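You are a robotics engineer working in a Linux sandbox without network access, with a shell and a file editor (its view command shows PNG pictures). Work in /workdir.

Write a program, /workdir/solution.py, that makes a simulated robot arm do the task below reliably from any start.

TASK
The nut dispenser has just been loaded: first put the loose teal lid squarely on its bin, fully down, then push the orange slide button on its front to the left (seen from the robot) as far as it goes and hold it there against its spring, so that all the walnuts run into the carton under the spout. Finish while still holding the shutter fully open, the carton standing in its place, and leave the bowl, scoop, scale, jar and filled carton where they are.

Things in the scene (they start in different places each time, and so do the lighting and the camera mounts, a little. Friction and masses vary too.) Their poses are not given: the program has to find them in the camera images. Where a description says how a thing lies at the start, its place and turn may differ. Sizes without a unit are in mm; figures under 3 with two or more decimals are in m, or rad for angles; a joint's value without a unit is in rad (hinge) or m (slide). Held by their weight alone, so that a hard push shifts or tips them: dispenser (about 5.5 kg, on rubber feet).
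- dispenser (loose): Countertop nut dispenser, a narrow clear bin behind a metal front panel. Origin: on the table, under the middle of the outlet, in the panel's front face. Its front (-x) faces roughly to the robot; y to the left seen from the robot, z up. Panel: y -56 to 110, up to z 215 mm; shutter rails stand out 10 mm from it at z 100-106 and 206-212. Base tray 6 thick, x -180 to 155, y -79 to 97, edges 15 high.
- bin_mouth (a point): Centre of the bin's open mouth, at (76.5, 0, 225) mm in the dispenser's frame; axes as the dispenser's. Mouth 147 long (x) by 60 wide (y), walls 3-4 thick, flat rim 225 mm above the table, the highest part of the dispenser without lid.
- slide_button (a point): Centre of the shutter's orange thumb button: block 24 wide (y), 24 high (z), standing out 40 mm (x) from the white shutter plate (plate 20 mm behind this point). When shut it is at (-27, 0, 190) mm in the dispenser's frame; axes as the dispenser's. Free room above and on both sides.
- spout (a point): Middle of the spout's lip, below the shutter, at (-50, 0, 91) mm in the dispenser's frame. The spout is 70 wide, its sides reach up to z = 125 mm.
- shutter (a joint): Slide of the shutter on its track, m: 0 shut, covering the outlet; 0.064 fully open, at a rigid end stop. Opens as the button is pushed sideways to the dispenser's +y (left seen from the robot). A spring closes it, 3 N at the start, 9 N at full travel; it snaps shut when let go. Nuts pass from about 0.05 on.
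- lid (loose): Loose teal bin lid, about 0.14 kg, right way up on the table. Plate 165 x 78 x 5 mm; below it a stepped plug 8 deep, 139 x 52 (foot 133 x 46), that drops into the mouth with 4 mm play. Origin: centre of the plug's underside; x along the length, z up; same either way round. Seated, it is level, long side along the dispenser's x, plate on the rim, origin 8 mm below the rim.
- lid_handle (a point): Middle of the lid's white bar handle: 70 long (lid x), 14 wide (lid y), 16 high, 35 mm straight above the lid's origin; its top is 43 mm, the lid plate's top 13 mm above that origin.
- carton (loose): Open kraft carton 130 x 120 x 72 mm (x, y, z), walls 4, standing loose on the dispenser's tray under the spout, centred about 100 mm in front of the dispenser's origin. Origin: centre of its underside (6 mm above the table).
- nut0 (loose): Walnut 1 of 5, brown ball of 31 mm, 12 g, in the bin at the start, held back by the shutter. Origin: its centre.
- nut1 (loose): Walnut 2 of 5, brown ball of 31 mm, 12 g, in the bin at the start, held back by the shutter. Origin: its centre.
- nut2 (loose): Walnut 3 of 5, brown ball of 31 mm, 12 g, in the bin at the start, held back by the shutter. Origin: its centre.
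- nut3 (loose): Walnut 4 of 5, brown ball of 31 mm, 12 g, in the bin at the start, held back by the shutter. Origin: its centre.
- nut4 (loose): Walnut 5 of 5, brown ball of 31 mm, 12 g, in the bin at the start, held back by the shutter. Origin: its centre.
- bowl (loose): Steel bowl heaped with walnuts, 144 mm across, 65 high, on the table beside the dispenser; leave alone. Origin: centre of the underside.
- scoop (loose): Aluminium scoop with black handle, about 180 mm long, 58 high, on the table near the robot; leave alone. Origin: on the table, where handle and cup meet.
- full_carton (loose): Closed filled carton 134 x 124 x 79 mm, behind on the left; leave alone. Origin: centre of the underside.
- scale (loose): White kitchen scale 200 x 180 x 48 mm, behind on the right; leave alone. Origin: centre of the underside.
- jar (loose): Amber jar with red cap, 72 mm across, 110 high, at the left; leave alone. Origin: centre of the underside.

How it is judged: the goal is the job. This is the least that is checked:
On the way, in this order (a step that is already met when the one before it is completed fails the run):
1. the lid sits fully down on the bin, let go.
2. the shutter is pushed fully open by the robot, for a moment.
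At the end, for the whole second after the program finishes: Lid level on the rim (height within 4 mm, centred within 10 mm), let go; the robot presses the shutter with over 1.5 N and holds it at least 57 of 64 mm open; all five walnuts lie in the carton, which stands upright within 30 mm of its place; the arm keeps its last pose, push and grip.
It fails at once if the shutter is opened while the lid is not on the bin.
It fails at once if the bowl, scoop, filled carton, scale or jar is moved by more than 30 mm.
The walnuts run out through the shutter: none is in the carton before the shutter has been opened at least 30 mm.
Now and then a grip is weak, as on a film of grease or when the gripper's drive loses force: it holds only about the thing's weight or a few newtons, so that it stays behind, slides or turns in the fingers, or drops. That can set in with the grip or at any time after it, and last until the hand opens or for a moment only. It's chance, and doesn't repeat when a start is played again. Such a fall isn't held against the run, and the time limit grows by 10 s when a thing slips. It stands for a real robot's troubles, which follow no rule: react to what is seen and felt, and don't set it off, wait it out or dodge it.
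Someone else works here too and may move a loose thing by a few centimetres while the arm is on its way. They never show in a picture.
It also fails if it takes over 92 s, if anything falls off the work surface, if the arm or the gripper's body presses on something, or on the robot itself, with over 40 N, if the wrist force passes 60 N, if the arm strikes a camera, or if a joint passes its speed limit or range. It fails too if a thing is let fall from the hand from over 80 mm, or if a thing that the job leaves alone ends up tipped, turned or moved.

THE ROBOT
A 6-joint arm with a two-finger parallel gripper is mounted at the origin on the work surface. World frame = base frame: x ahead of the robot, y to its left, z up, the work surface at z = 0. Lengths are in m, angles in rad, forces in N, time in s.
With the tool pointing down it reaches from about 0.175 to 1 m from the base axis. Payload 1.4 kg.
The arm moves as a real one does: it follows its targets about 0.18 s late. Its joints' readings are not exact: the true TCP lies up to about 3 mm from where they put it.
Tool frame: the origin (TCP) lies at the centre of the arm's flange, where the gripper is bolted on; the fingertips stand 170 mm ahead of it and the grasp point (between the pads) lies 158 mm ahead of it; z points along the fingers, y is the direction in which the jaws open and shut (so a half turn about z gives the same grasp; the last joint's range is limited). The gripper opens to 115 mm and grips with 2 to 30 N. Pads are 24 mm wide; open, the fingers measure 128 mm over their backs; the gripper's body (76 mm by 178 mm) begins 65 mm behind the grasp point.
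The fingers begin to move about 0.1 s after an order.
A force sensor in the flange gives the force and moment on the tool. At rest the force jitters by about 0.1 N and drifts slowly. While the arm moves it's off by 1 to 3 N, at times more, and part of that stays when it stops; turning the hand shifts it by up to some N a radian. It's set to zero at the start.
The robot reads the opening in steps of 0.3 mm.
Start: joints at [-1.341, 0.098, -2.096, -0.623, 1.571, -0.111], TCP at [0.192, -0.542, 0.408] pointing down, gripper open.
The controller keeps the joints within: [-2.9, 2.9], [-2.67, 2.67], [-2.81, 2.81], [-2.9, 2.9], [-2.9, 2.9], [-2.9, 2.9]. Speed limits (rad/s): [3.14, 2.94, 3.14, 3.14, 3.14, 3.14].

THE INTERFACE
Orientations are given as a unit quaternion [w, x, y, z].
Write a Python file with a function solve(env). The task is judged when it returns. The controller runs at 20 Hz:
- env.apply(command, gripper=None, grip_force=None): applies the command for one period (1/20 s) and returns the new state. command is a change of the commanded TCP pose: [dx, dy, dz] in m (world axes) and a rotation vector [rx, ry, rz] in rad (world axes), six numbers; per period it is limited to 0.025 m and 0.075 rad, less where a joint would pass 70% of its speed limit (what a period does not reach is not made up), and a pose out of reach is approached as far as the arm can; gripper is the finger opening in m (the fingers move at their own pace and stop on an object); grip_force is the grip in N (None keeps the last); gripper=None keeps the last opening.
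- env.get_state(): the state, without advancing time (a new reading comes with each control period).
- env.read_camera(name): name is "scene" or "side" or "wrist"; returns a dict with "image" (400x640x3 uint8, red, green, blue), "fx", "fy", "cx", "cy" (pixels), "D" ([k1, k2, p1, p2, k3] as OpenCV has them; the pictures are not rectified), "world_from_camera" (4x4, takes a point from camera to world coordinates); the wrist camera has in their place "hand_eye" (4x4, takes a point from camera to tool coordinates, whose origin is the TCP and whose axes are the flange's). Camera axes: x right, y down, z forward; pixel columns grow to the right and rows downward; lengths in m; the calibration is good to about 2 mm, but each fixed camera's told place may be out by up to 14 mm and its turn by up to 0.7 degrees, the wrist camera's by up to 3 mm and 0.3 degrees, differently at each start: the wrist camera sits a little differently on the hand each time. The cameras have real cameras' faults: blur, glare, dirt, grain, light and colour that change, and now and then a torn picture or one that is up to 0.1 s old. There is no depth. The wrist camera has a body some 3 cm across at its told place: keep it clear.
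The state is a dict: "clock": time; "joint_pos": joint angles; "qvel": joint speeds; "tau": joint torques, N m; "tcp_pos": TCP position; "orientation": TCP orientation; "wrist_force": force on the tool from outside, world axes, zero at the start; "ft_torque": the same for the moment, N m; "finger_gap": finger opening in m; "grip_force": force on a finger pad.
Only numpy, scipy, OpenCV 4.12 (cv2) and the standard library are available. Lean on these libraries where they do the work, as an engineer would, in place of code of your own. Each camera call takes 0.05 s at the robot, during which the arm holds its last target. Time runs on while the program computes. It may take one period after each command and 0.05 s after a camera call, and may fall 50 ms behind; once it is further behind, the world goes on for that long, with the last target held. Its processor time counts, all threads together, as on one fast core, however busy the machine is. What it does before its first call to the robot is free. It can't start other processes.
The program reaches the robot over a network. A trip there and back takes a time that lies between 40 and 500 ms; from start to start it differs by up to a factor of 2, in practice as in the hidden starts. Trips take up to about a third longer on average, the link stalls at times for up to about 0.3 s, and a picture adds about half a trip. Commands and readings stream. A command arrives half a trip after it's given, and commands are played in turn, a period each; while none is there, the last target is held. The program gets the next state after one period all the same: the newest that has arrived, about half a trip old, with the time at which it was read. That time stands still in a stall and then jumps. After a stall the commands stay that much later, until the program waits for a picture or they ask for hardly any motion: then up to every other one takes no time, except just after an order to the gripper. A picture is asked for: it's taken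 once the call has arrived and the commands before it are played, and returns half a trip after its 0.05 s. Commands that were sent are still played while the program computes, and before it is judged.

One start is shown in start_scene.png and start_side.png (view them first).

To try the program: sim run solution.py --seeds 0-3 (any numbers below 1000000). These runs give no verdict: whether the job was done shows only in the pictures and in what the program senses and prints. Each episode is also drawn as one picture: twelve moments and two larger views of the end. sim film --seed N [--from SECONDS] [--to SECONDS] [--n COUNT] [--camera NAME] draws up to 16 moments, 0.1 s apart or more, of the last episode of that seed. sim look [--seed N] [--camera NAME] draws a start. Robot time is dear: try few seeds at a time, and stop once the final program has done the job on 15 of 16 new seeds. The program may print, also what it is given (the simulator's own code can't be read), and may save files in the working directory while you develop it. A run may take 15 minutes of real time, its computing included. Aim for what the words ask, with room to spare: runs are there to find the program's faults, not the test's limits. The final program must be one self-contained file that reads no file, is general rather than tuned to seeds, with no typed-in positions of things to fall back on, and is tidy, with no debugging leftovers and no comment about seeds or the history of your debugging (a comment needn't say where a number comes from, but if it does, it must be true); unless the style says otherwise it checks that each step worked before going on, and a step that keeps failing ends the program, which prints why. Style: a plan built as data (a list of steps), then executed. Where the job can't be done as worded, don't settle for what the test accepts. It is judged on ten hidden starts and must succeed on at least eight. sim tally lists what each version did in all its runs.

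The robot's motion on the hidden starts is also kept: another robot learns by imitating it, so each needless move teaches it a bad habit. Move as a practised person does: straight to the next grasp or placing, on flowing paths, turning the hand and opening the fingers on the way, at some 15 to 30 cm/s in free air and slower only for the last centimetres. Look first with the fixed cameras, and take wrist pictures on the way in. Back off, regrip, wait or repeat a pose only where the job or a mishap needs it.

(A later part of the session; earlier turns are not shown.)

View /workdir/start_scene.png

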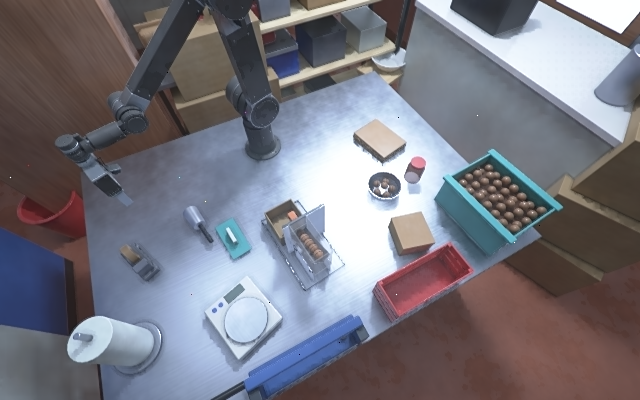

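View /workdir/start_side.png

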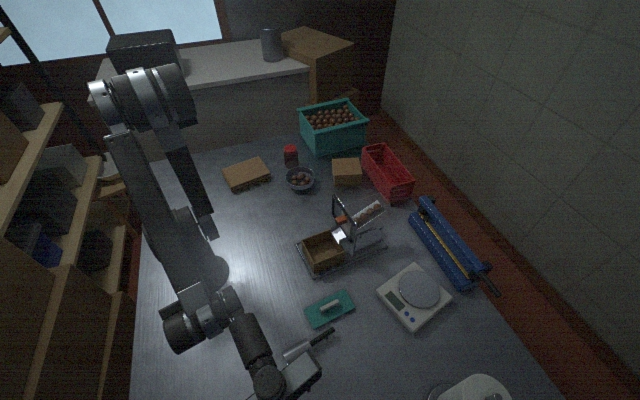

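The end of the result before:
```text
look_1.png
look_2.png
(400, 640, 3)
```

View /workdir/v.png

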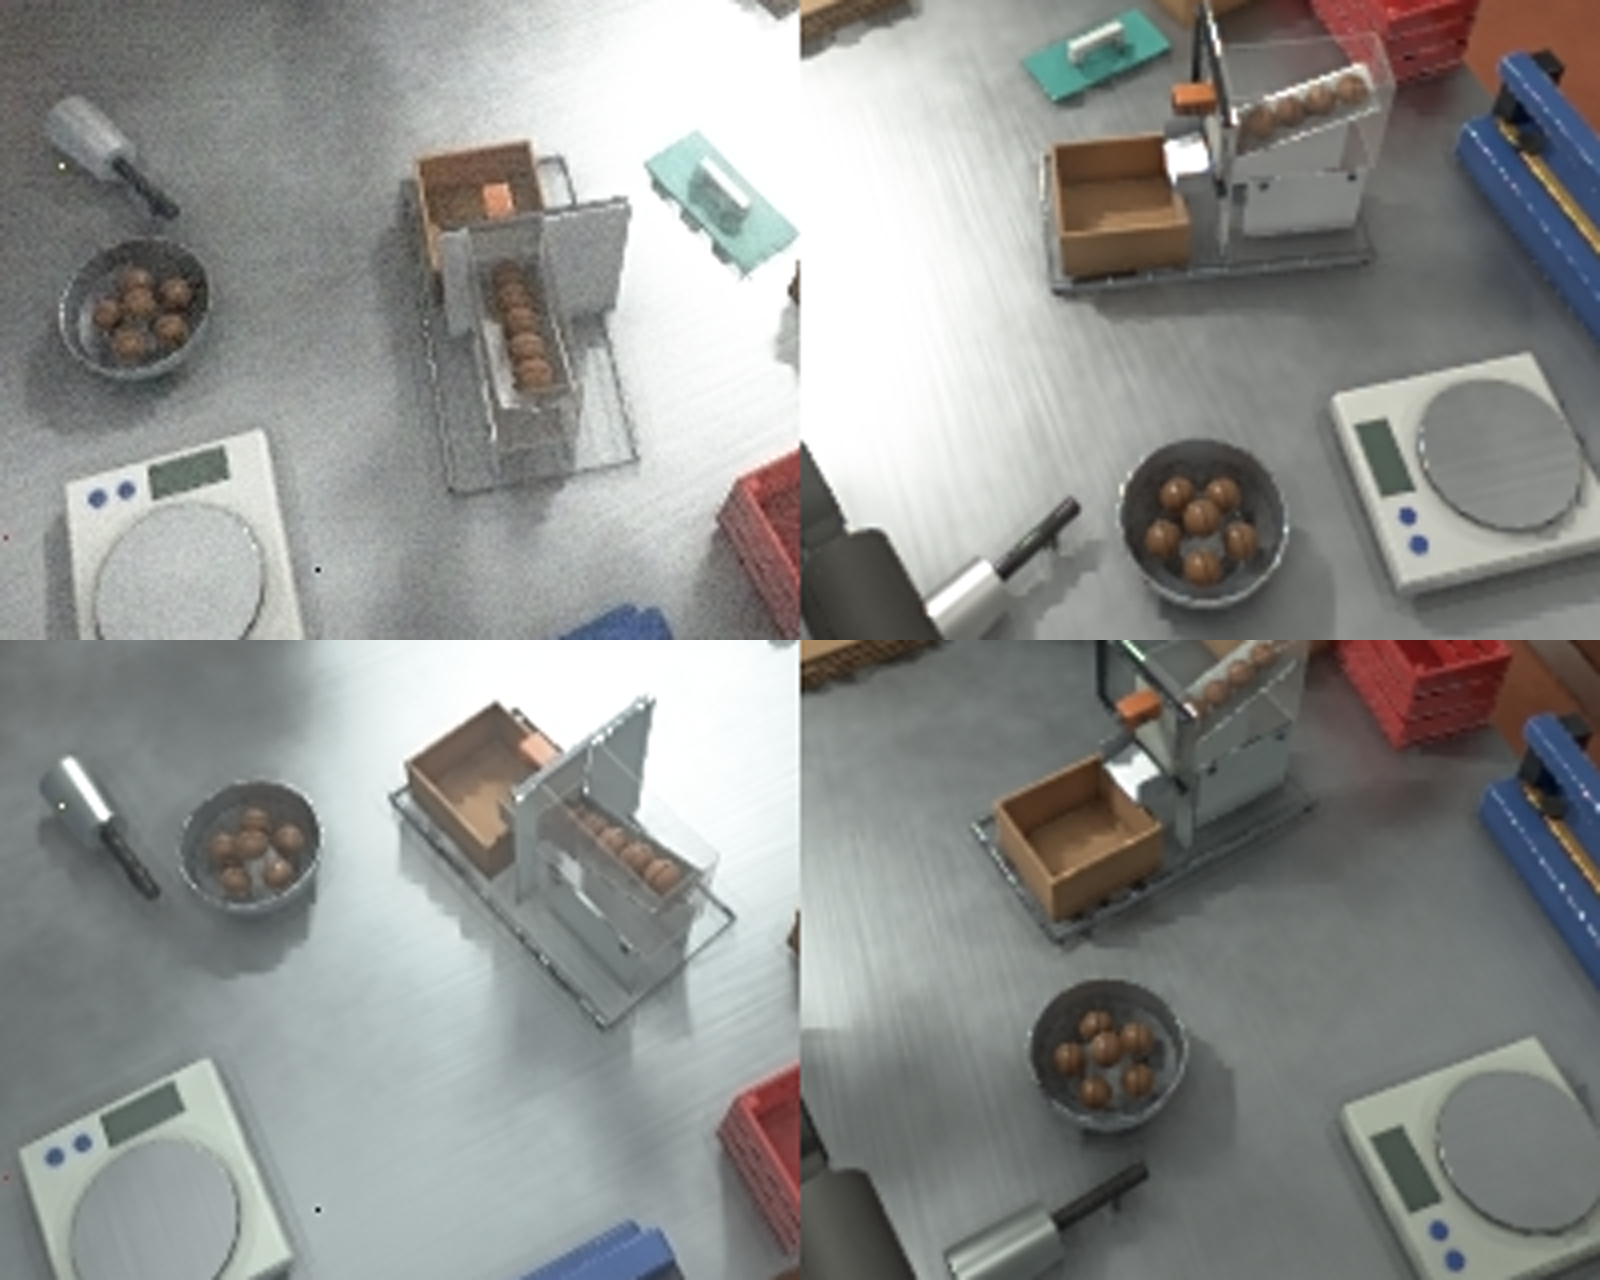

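```bash
cd /workdir; mkdir -p looks; for s in $(seq 0 23); do for c in scene side; do f=$(sim look --seed $s --camera $c | awk '{print $2}'); mv $f looks/${c}_$s.png; done; done; python3 -c "
import cv2,numpy as np
for c,sl in [('scene',np.s_[120:330,160:460]),('side',np.s_[140:350,200:500])]:
    ims=[cv2.imread(f'looks/{c}_{s}.png')[sl] for s in range(24)]
    cv2.imwrite(f'v_{c}.png',np.vstack([np.hstack(ims[i:i+6]) for i in range(0,24,6)]))
"
```

View /workdir/v_scene.png

View /workdir/v_side.png

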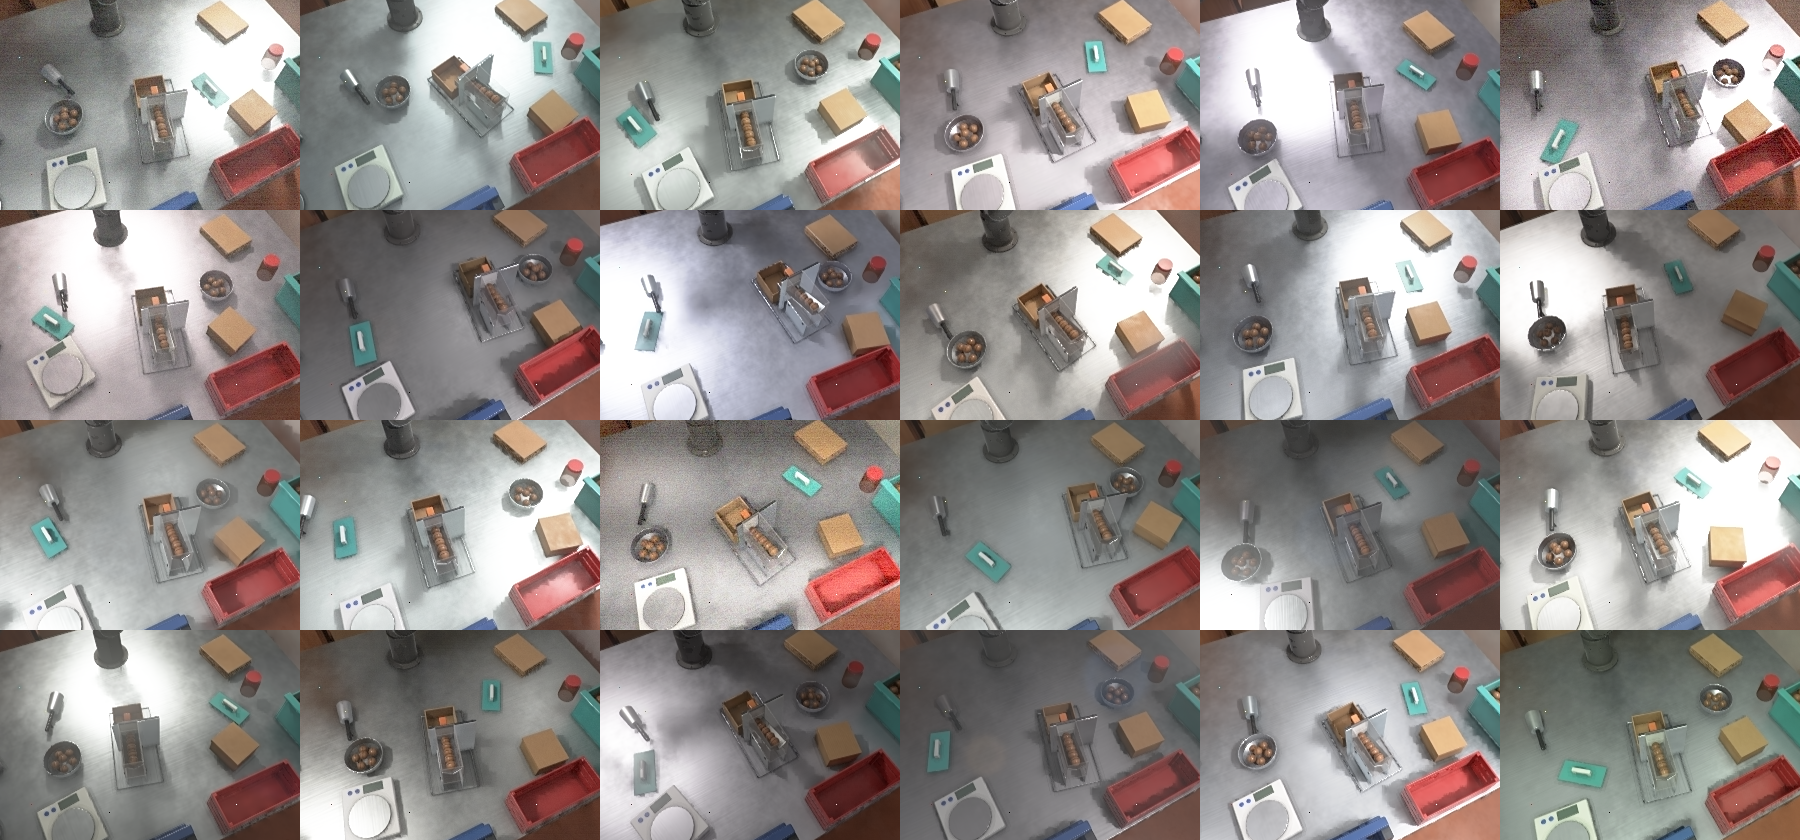

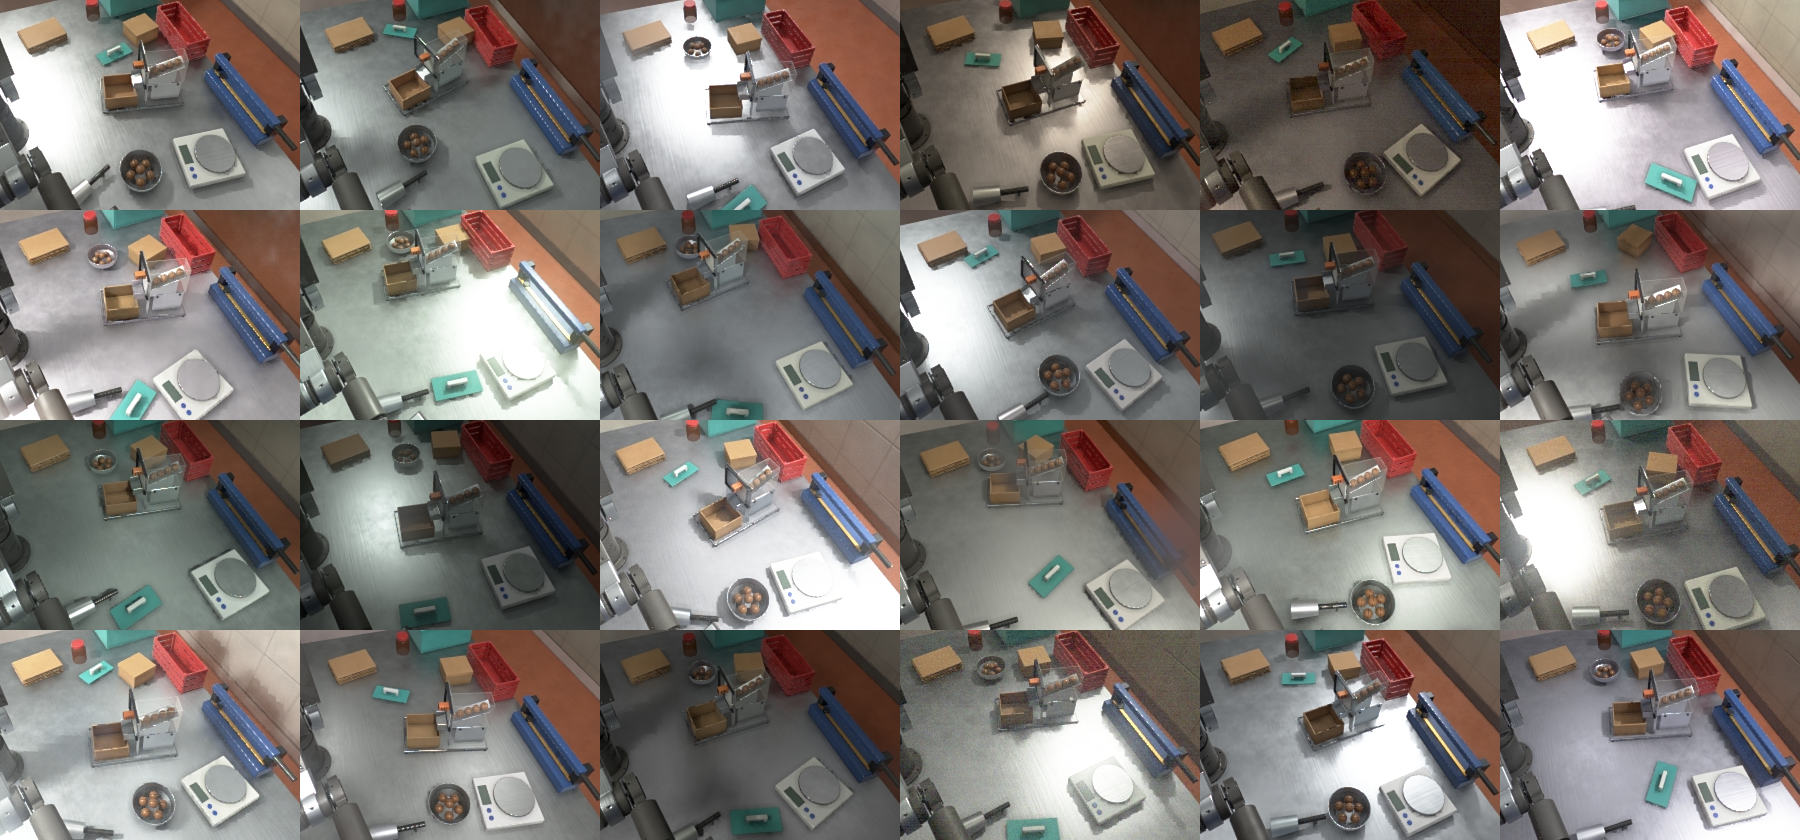

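```bash
cd /workdir; cat > t.py <<'E'
import cv2,pickle,glob,numpy as np
np.set_printoptions(precision=4,suppress=True)
def ray(c,u,v):
    T=c['world_from_camera']; d=T[:3,:3]@np.array([(u-c['cx'])/c['fx'],(v-c['cy'])/c['fy'],1]); return T[:3,3],d/np.linalg.norm(d)
def tri(o,a,b):
    A=0;B=0
    for c,p in ((o['scene'][0],(190+a[0]/4-.4,160+a[1]%640/4-.4)),(o['side'][0],(240+(b[0]-800)/4-.4,180+b[1]%640/4-.4))):
        t,d=ray(c,*p); M=np.eye(3)-np.outer(d,d); A=A+M;B=B+M@t
    return np.linalg.solve(A,B)
o=[pickle.load(open(f,'rb')) for f in sorted(glob.glob('d/p0_*'))]
for n,a,b in [('btn',(498,200),(1193,97)),('n0',(510,275),(1232,135)),('n4',(535,375),(1350,91)),('lid',(722,190),(1097,40)),('trayBR',(450,490),(1372,258))]: print(n,tri(o[0],a,b))
for n,a,b in [('btn',(538,748),(1138,707)),('n4',(661,872),(1287,648)),('trayBR',(605,1025),(1312,803)),('trayFR',(390,795),(1055,935))]: print(n,tri(o[1],a,b))
E
python3 t.py
```

```text
btn [0.5328 0.0044 0.1943]
n0 [ 0.5734 -0.0032  0.1292]
n4 [ 0.684  -0.0316  0.1753]
lid [0.529  0.2654 0.0254]
trayBR [ 0.6896 -0.1171  0.0034]
btn [0.4956 0.0749 0.1846]
n4 [0.6598 0.1029 0.1947]
trayBR [ 0.6939  0.049  -0.0126]
trayFR [ 0.3718 -0.0353 -0.0013]
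```

```bash
cd /workdir; cat > probe1.py <<'E'
import numpy as np, pickle, cv2
from scipy.spatial.transform import Rotation as R
np.set_printoptions(precision=4,suppress=True)
def down(y): return R.from_euler('z',y)*R.from_euler('x',np.pi)
def solve(env):
    s=env.get_state(); P=np.array(s['tcp_pos']); Q=R.from_quat(s['orientation'],scalar_first=True)
    log=[];pics=[]
    def step(p,q,**k):
        nonlocal P,Q
        s=env.apply(np.r_[p-P,(q*Q.inv()).as_rotvec()],**k);P,Q=p,q;log.append((P,Q.as_quat(),s));return s
    def go(p,y,v=.25,**k):
        p=np.array(p)+[0,0,.158];p0,q0=P,Q;rv=(down(y)*Q.inv()).as_rotvec()
        n=int(max(np.linalg.norm(p-P)/v,np.linalg.norm(rv)/.8,.5)*20)
        for i in range(1,n+1):
            u=.5-.5*np.cos(np.pi*i/n);step(p0+u*(p-p0),R.from_rotvec(u*rv)*q0,**k)
    def pic(t):
        for _ in range(8): step(P,Q)
        c=env.read_camera('wrist');s=env.get_state();pics.append((t,c,s));print(t,s['clock'],s['tcp_pos']-P,(R.from_quat(s['orientation'],scalar_first=True)*Q.inv()).as_rotvec(),s['wrist_force'],s['finger_gap'],s['grip_force']);return c,s
    def lid(c,T,near):
        im=cv2.GaussianBlur(c['image'],(0,0),1).astype(float);m=((im[...,1]-im[...,0])/(im[...,1]+im[...,0]+20)>.09).astype('u1')
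        best=None
        for k in cv2.findContours(m,0,1)[0]:
            if len(k)<40: continue
            d=np.c_[(k[:,0,0]-c['cx'])/c['fx'],(k[:,0,1]-c['cy'])/c['fy'],np.ones(len(k))]@T[:3,:3].T
            p=(T[:3,3]+d*((.013-T[2,3])/d[:,2:]))[:,:2]
            ce,(w,h),a=cv2.minAreaRect(p.astype('f4'))
            if np.hypot(*(np.array(ce)-near))<.05: print(ce,w,h,a);a=np.radians(a+(90 if h>w else 0));best=(*ce,(a+np.pi/2)%np.pi-np.pi/2)
        return best
    c=env.read_camera('scene');x,y,a=lid(c,c['world_from_camera'],[.529,.265])
    yaw=-.235;D=lambda *p:np.array([.559,-.002,0])+R.from_euler('z',yaw).apply(p)
    go([.4,-.3,.32],yaw);go(D(.0765,-.11,.30),yaw);pic('r');go(D(.0765,0,.30),yaw);pic('c');go(D(.0765,.11,.30),yaw);pic('l')
    go([x,y,.25],a);go([x,y,.11],a,gripper=.07);c,s=pic('lid')
    T=np.eye(4);T[:3,:3]=R.from_quat(s['orientation'],scalar_first=True).as_matrix();T[:3,3]=s['tcp_pos']
    x,y,a=lid(c,T@c['hand_eye'],[x,y])
    go([x,y,.035],a,v=.1);pic('open')
    for _ in range(15): step(P,Q,gripper=0,grip_force=25)
    pic('grip');go([x,y,.3],a);pic('up')
    for o in [(.0765,.12),(.03,.11),(.0765,0),(.0765,-.12),(.03,-.11),(-.02,0)]:
        go(D(*o,.30),yaw);pic(str(o))
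    pickle.dump((log,pics),open('d/p1.pkl','wb'))
E
sim run probe1.py --seeds 0; python3 -c "
import cv2,pickle,numpy as np
log,p=pickle.load(open('d/p1.pkl','rb'))
ims=[c['image'] for t,c,s in p if t!='up']
cv2.imwrite('v.png',np.vstack([np.hstack(ims[i:i+3]) for i in range(0,12,3)])[...,::-1])"
```

View /workdir/v.png

```text
seed 0: stopped at 0.27 s: the program stopped with an error, or used up its computing time (0.27 s)
  peaks (forces smoothed over 0.04 s; joint_speed as a share of its limit): {'wrist_N': 0.02, 'joint_speed': 0.0}
  printed:
    Traceback (most recent call last):
      File "/workdir/probe1.py", line 29, in solve
        c=env.read_camera('scene');x,y,a=lid(c,c['world_from_camera'],[.529,.265])
                                   ^^^^^
    TypeError: cannot unpack non-iterable NoneType object
1 run
Traceback (most recent call last):
  File "<string>", line 3, in <module>
    log,p=pickle.load(open('d/p1.pkl','rb'))
                      ~~~~^^^^^^^^^^^^^^^^^
FileNotFoundError: [Errno 2] No such file or directory: 'd/p1.pkl'
```

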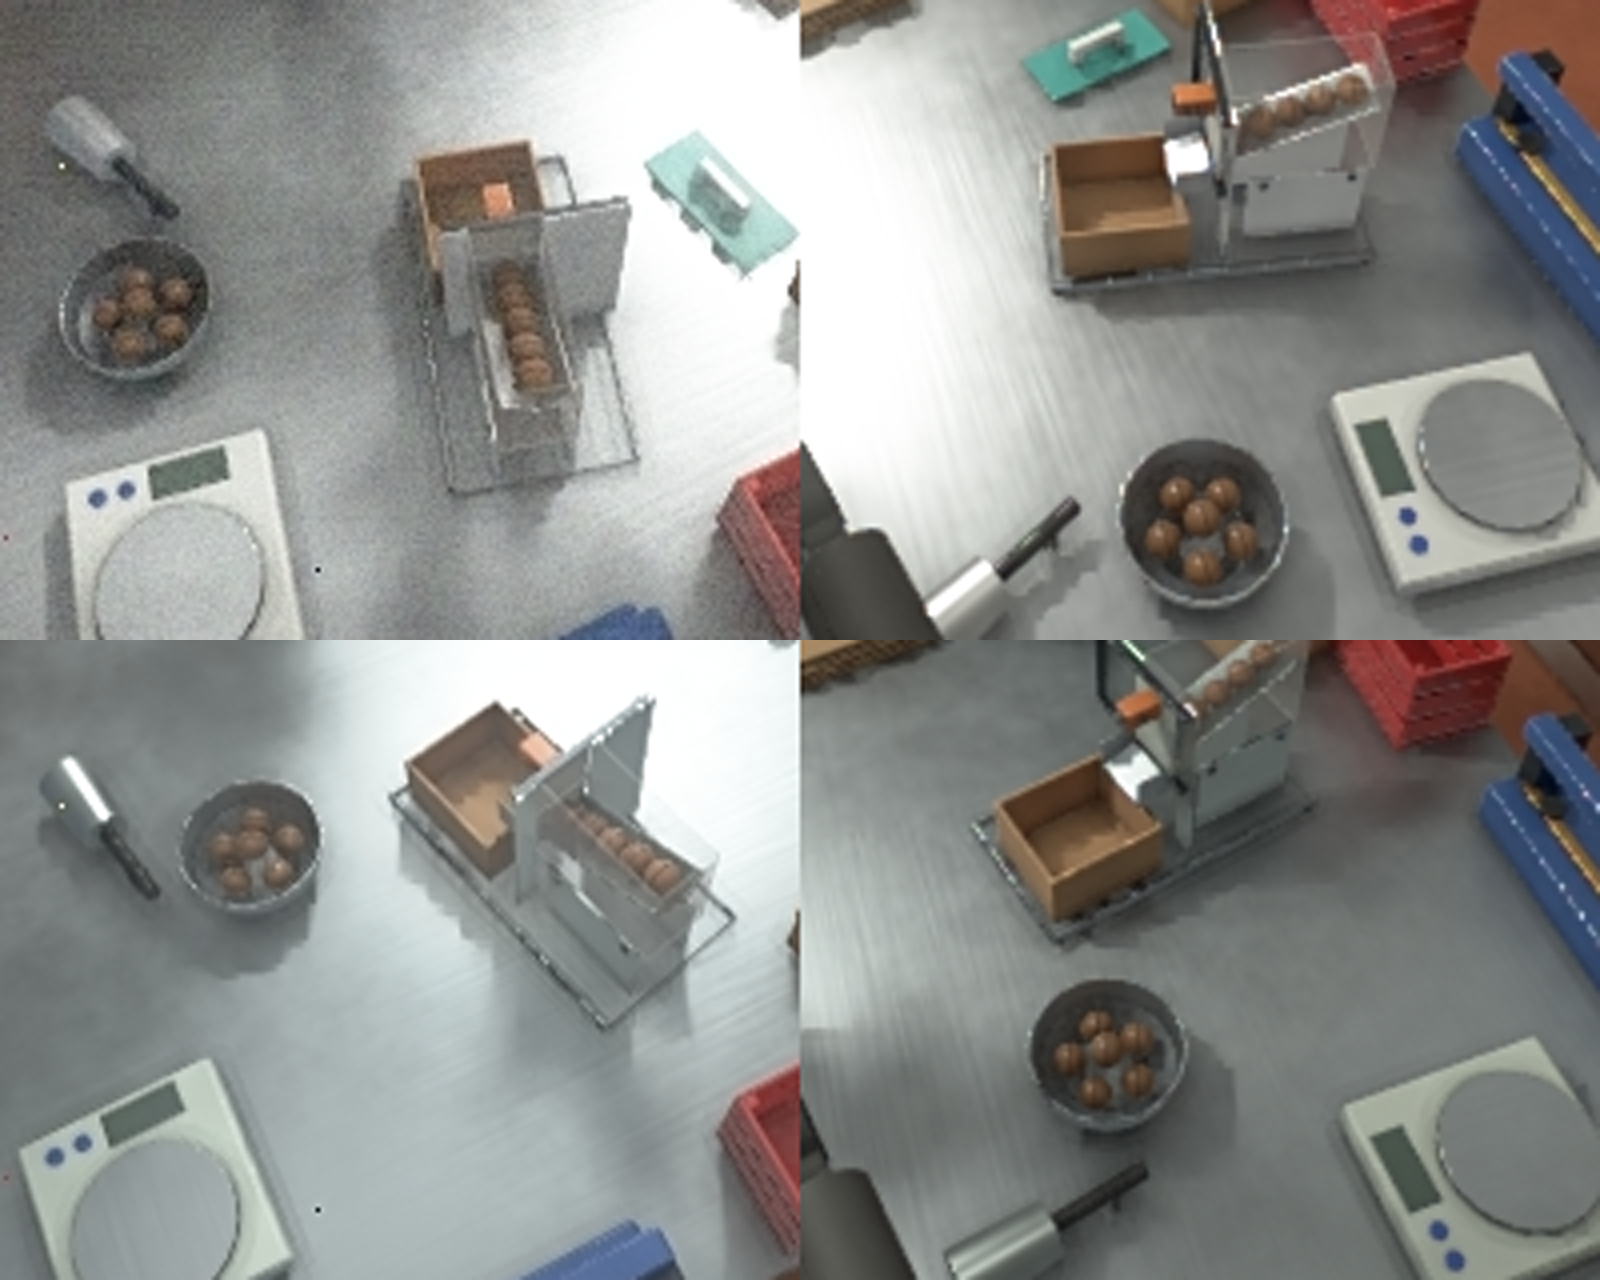

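```bash
cd /workdir; cat > t.py <<'E'
import cv2,numpy as np
def feats(im):
    f=cv2.GaussianBlur(im.astype('f4'),(0,0),.8)
    L=np.log(f+12)
    rg=L[...,0]-L[...,1]; gb=L[...,1]-L[...,2]
    ok=f[130:330,180:420].max(2)<245
    rg-=np.median(rg[130:330,180:420][ok]);gb-=np.median(gb[130:330,180:420][ok])
    return rg,gb
for c,sl in [('scene',np.s_[120:330,160:460]),('side',np.s_[140:350,200:500])]:
    ims=[]
    for s in range(24):
        rg,gb=feats(cv2.imread(f'looks/{c}_{s}.png')[...,::-1])
        teal=-rg-np.maximum(0,-gb-.05); warm=np.minimum(rg,2.0*gb)
        ims.append(np.clip(np.dstack([teal*800,teal*400+warm*400,warm*900]),0,255).astype('u1')[sl])
    cv2.imwrite(f'v_{c}.png',np.vstack([np.hstack(ims[i:i+6]) for i in range(0,24,6)]))
cv2.imwrite('v2.png',np.vstack([cv2.imread('v_scene.png'),cv2.imread('v_side.png')]))
E
python3 t.py; sed -i "s/c=env.read_camera('scene')/c=env.read_camera('side')/" probe1.py; sim run probe1.py --seeds 0; python3 -c "
import cv2,pickle,numpy as np
log,p=pickle.load(open('d/p1.pkl','rb'))
ims=[c['image'] for t,c,s in p if t!='up']
cv2.imwrite('v.png',np.vstack([np.hstack(ims[i:i+3]) for i in range(0,12,3)])[...,::-1])"
```

View /workdir/v2.png

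View /workdir/v.png

```text
seed 0: ran (20.89 s)
  peaks (forces smoothed over 0.04 s; joint_speed as a share of its limit): {'wrist_N': 5.53, 'joint_speed': 0.3}
  printed:
    (0.5251622200012207, 0.25134411454200745) 0.16710452735424042 0.09012705087661743 12.513782501220703
    r 3.2167 [-0.0008 -0.0006  0.0014] [-0.0008 -0.0023 -0.0013] [-5.6138 -2.1761 -0.2398] 0.115192 0.0
    c 4.4 [-0.0001 -0.0008  0.0005] [-0.0004 -0.0013 -0.0013] [-6.1379 -1.8785 -0.4842] 0.115192 0.0
    l 5.5583 [-0.0001 -0.0009  0.0004] [-0.0004 -0.0009 -0.0013] [-5.6924 -2.0704 -0.3349] 0.115192 0.0
    lid 7.6333 [0.0004 0.0001 0.003 ] [ 0.0015 -0.0052 -0.0002] [-6.8559 -3.9731 -0.4334] 0.069916 0.0
    (0.5325164198875427, 0.26037827134132385) 0.16691626608371735 0.0794524997472763 12.249011993408203
    open 9.05 [-0.      0.      0.0009] [ 0.0003 -0.0017  0.    ] [-7.7312 -4.381  -0.2603] 0.069916 0.0
    grip 10.4833 [0.0003 0.0002 0.001 ] [ 0.0007 -0.0025 -0.0001] [-8.9122 -4.977   5.4119] 0.01386 24.992574155330658
    up 12.1917 [-0.0002  0.0001 -0.0008] [-0.0005  0.0007  0.0002] [-6.9531 -4.2027 -1.9947] 0.01386 24.992278218269348
    (0.0765, 0.12) 13.65 [-0.0007  0.0012  0.0008] [-0.0005 -0.0014  0.0018] [-6.5627 -1.5087 -1.6962] 0.01386 24.992404282093048
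    (0.03, 0.11) 14.8333 [ 0.0003 -0.      0.0006] [-0.0004 -0.0013 -0.0001] [-5.9257 -1.9642 -1.4445] 0.01386 24.992215633392334
    (0.0765, 0) 16.0 [-0.0001  0.0012  0.0003] [-0.0004 -0.001   0.0016] [-5.9011 -0.7065 -1.3174] 0.01386 24.992446303367615
    (0.0765, -0.12) 17.175 [0.0003 0.0009 0.0004] [-0.0003 -0.0008  0.0011] [-5.742  -1.5041 -1.1603] 0.01386 24.992304146289825
    (0.03, -0.11) 18.3583 [ 0.0002 -0.0001  0.0005] [-0.0004 -0.0012 -0.0002] [-5.5088 -2.2837 -0.9988] 0.01386 24.992397129535675
    (-0.02, 0) 19.5167 [ 0.0002 -0.0008  0.0005] [-0.0003 -0.0014 -0.0014] [-5.8236 -1.8986 -1.2298] 0.01386 24.99237298965454
seed 0 drawn, picture: /workdir/pics/film_4_0.png
1 run
```

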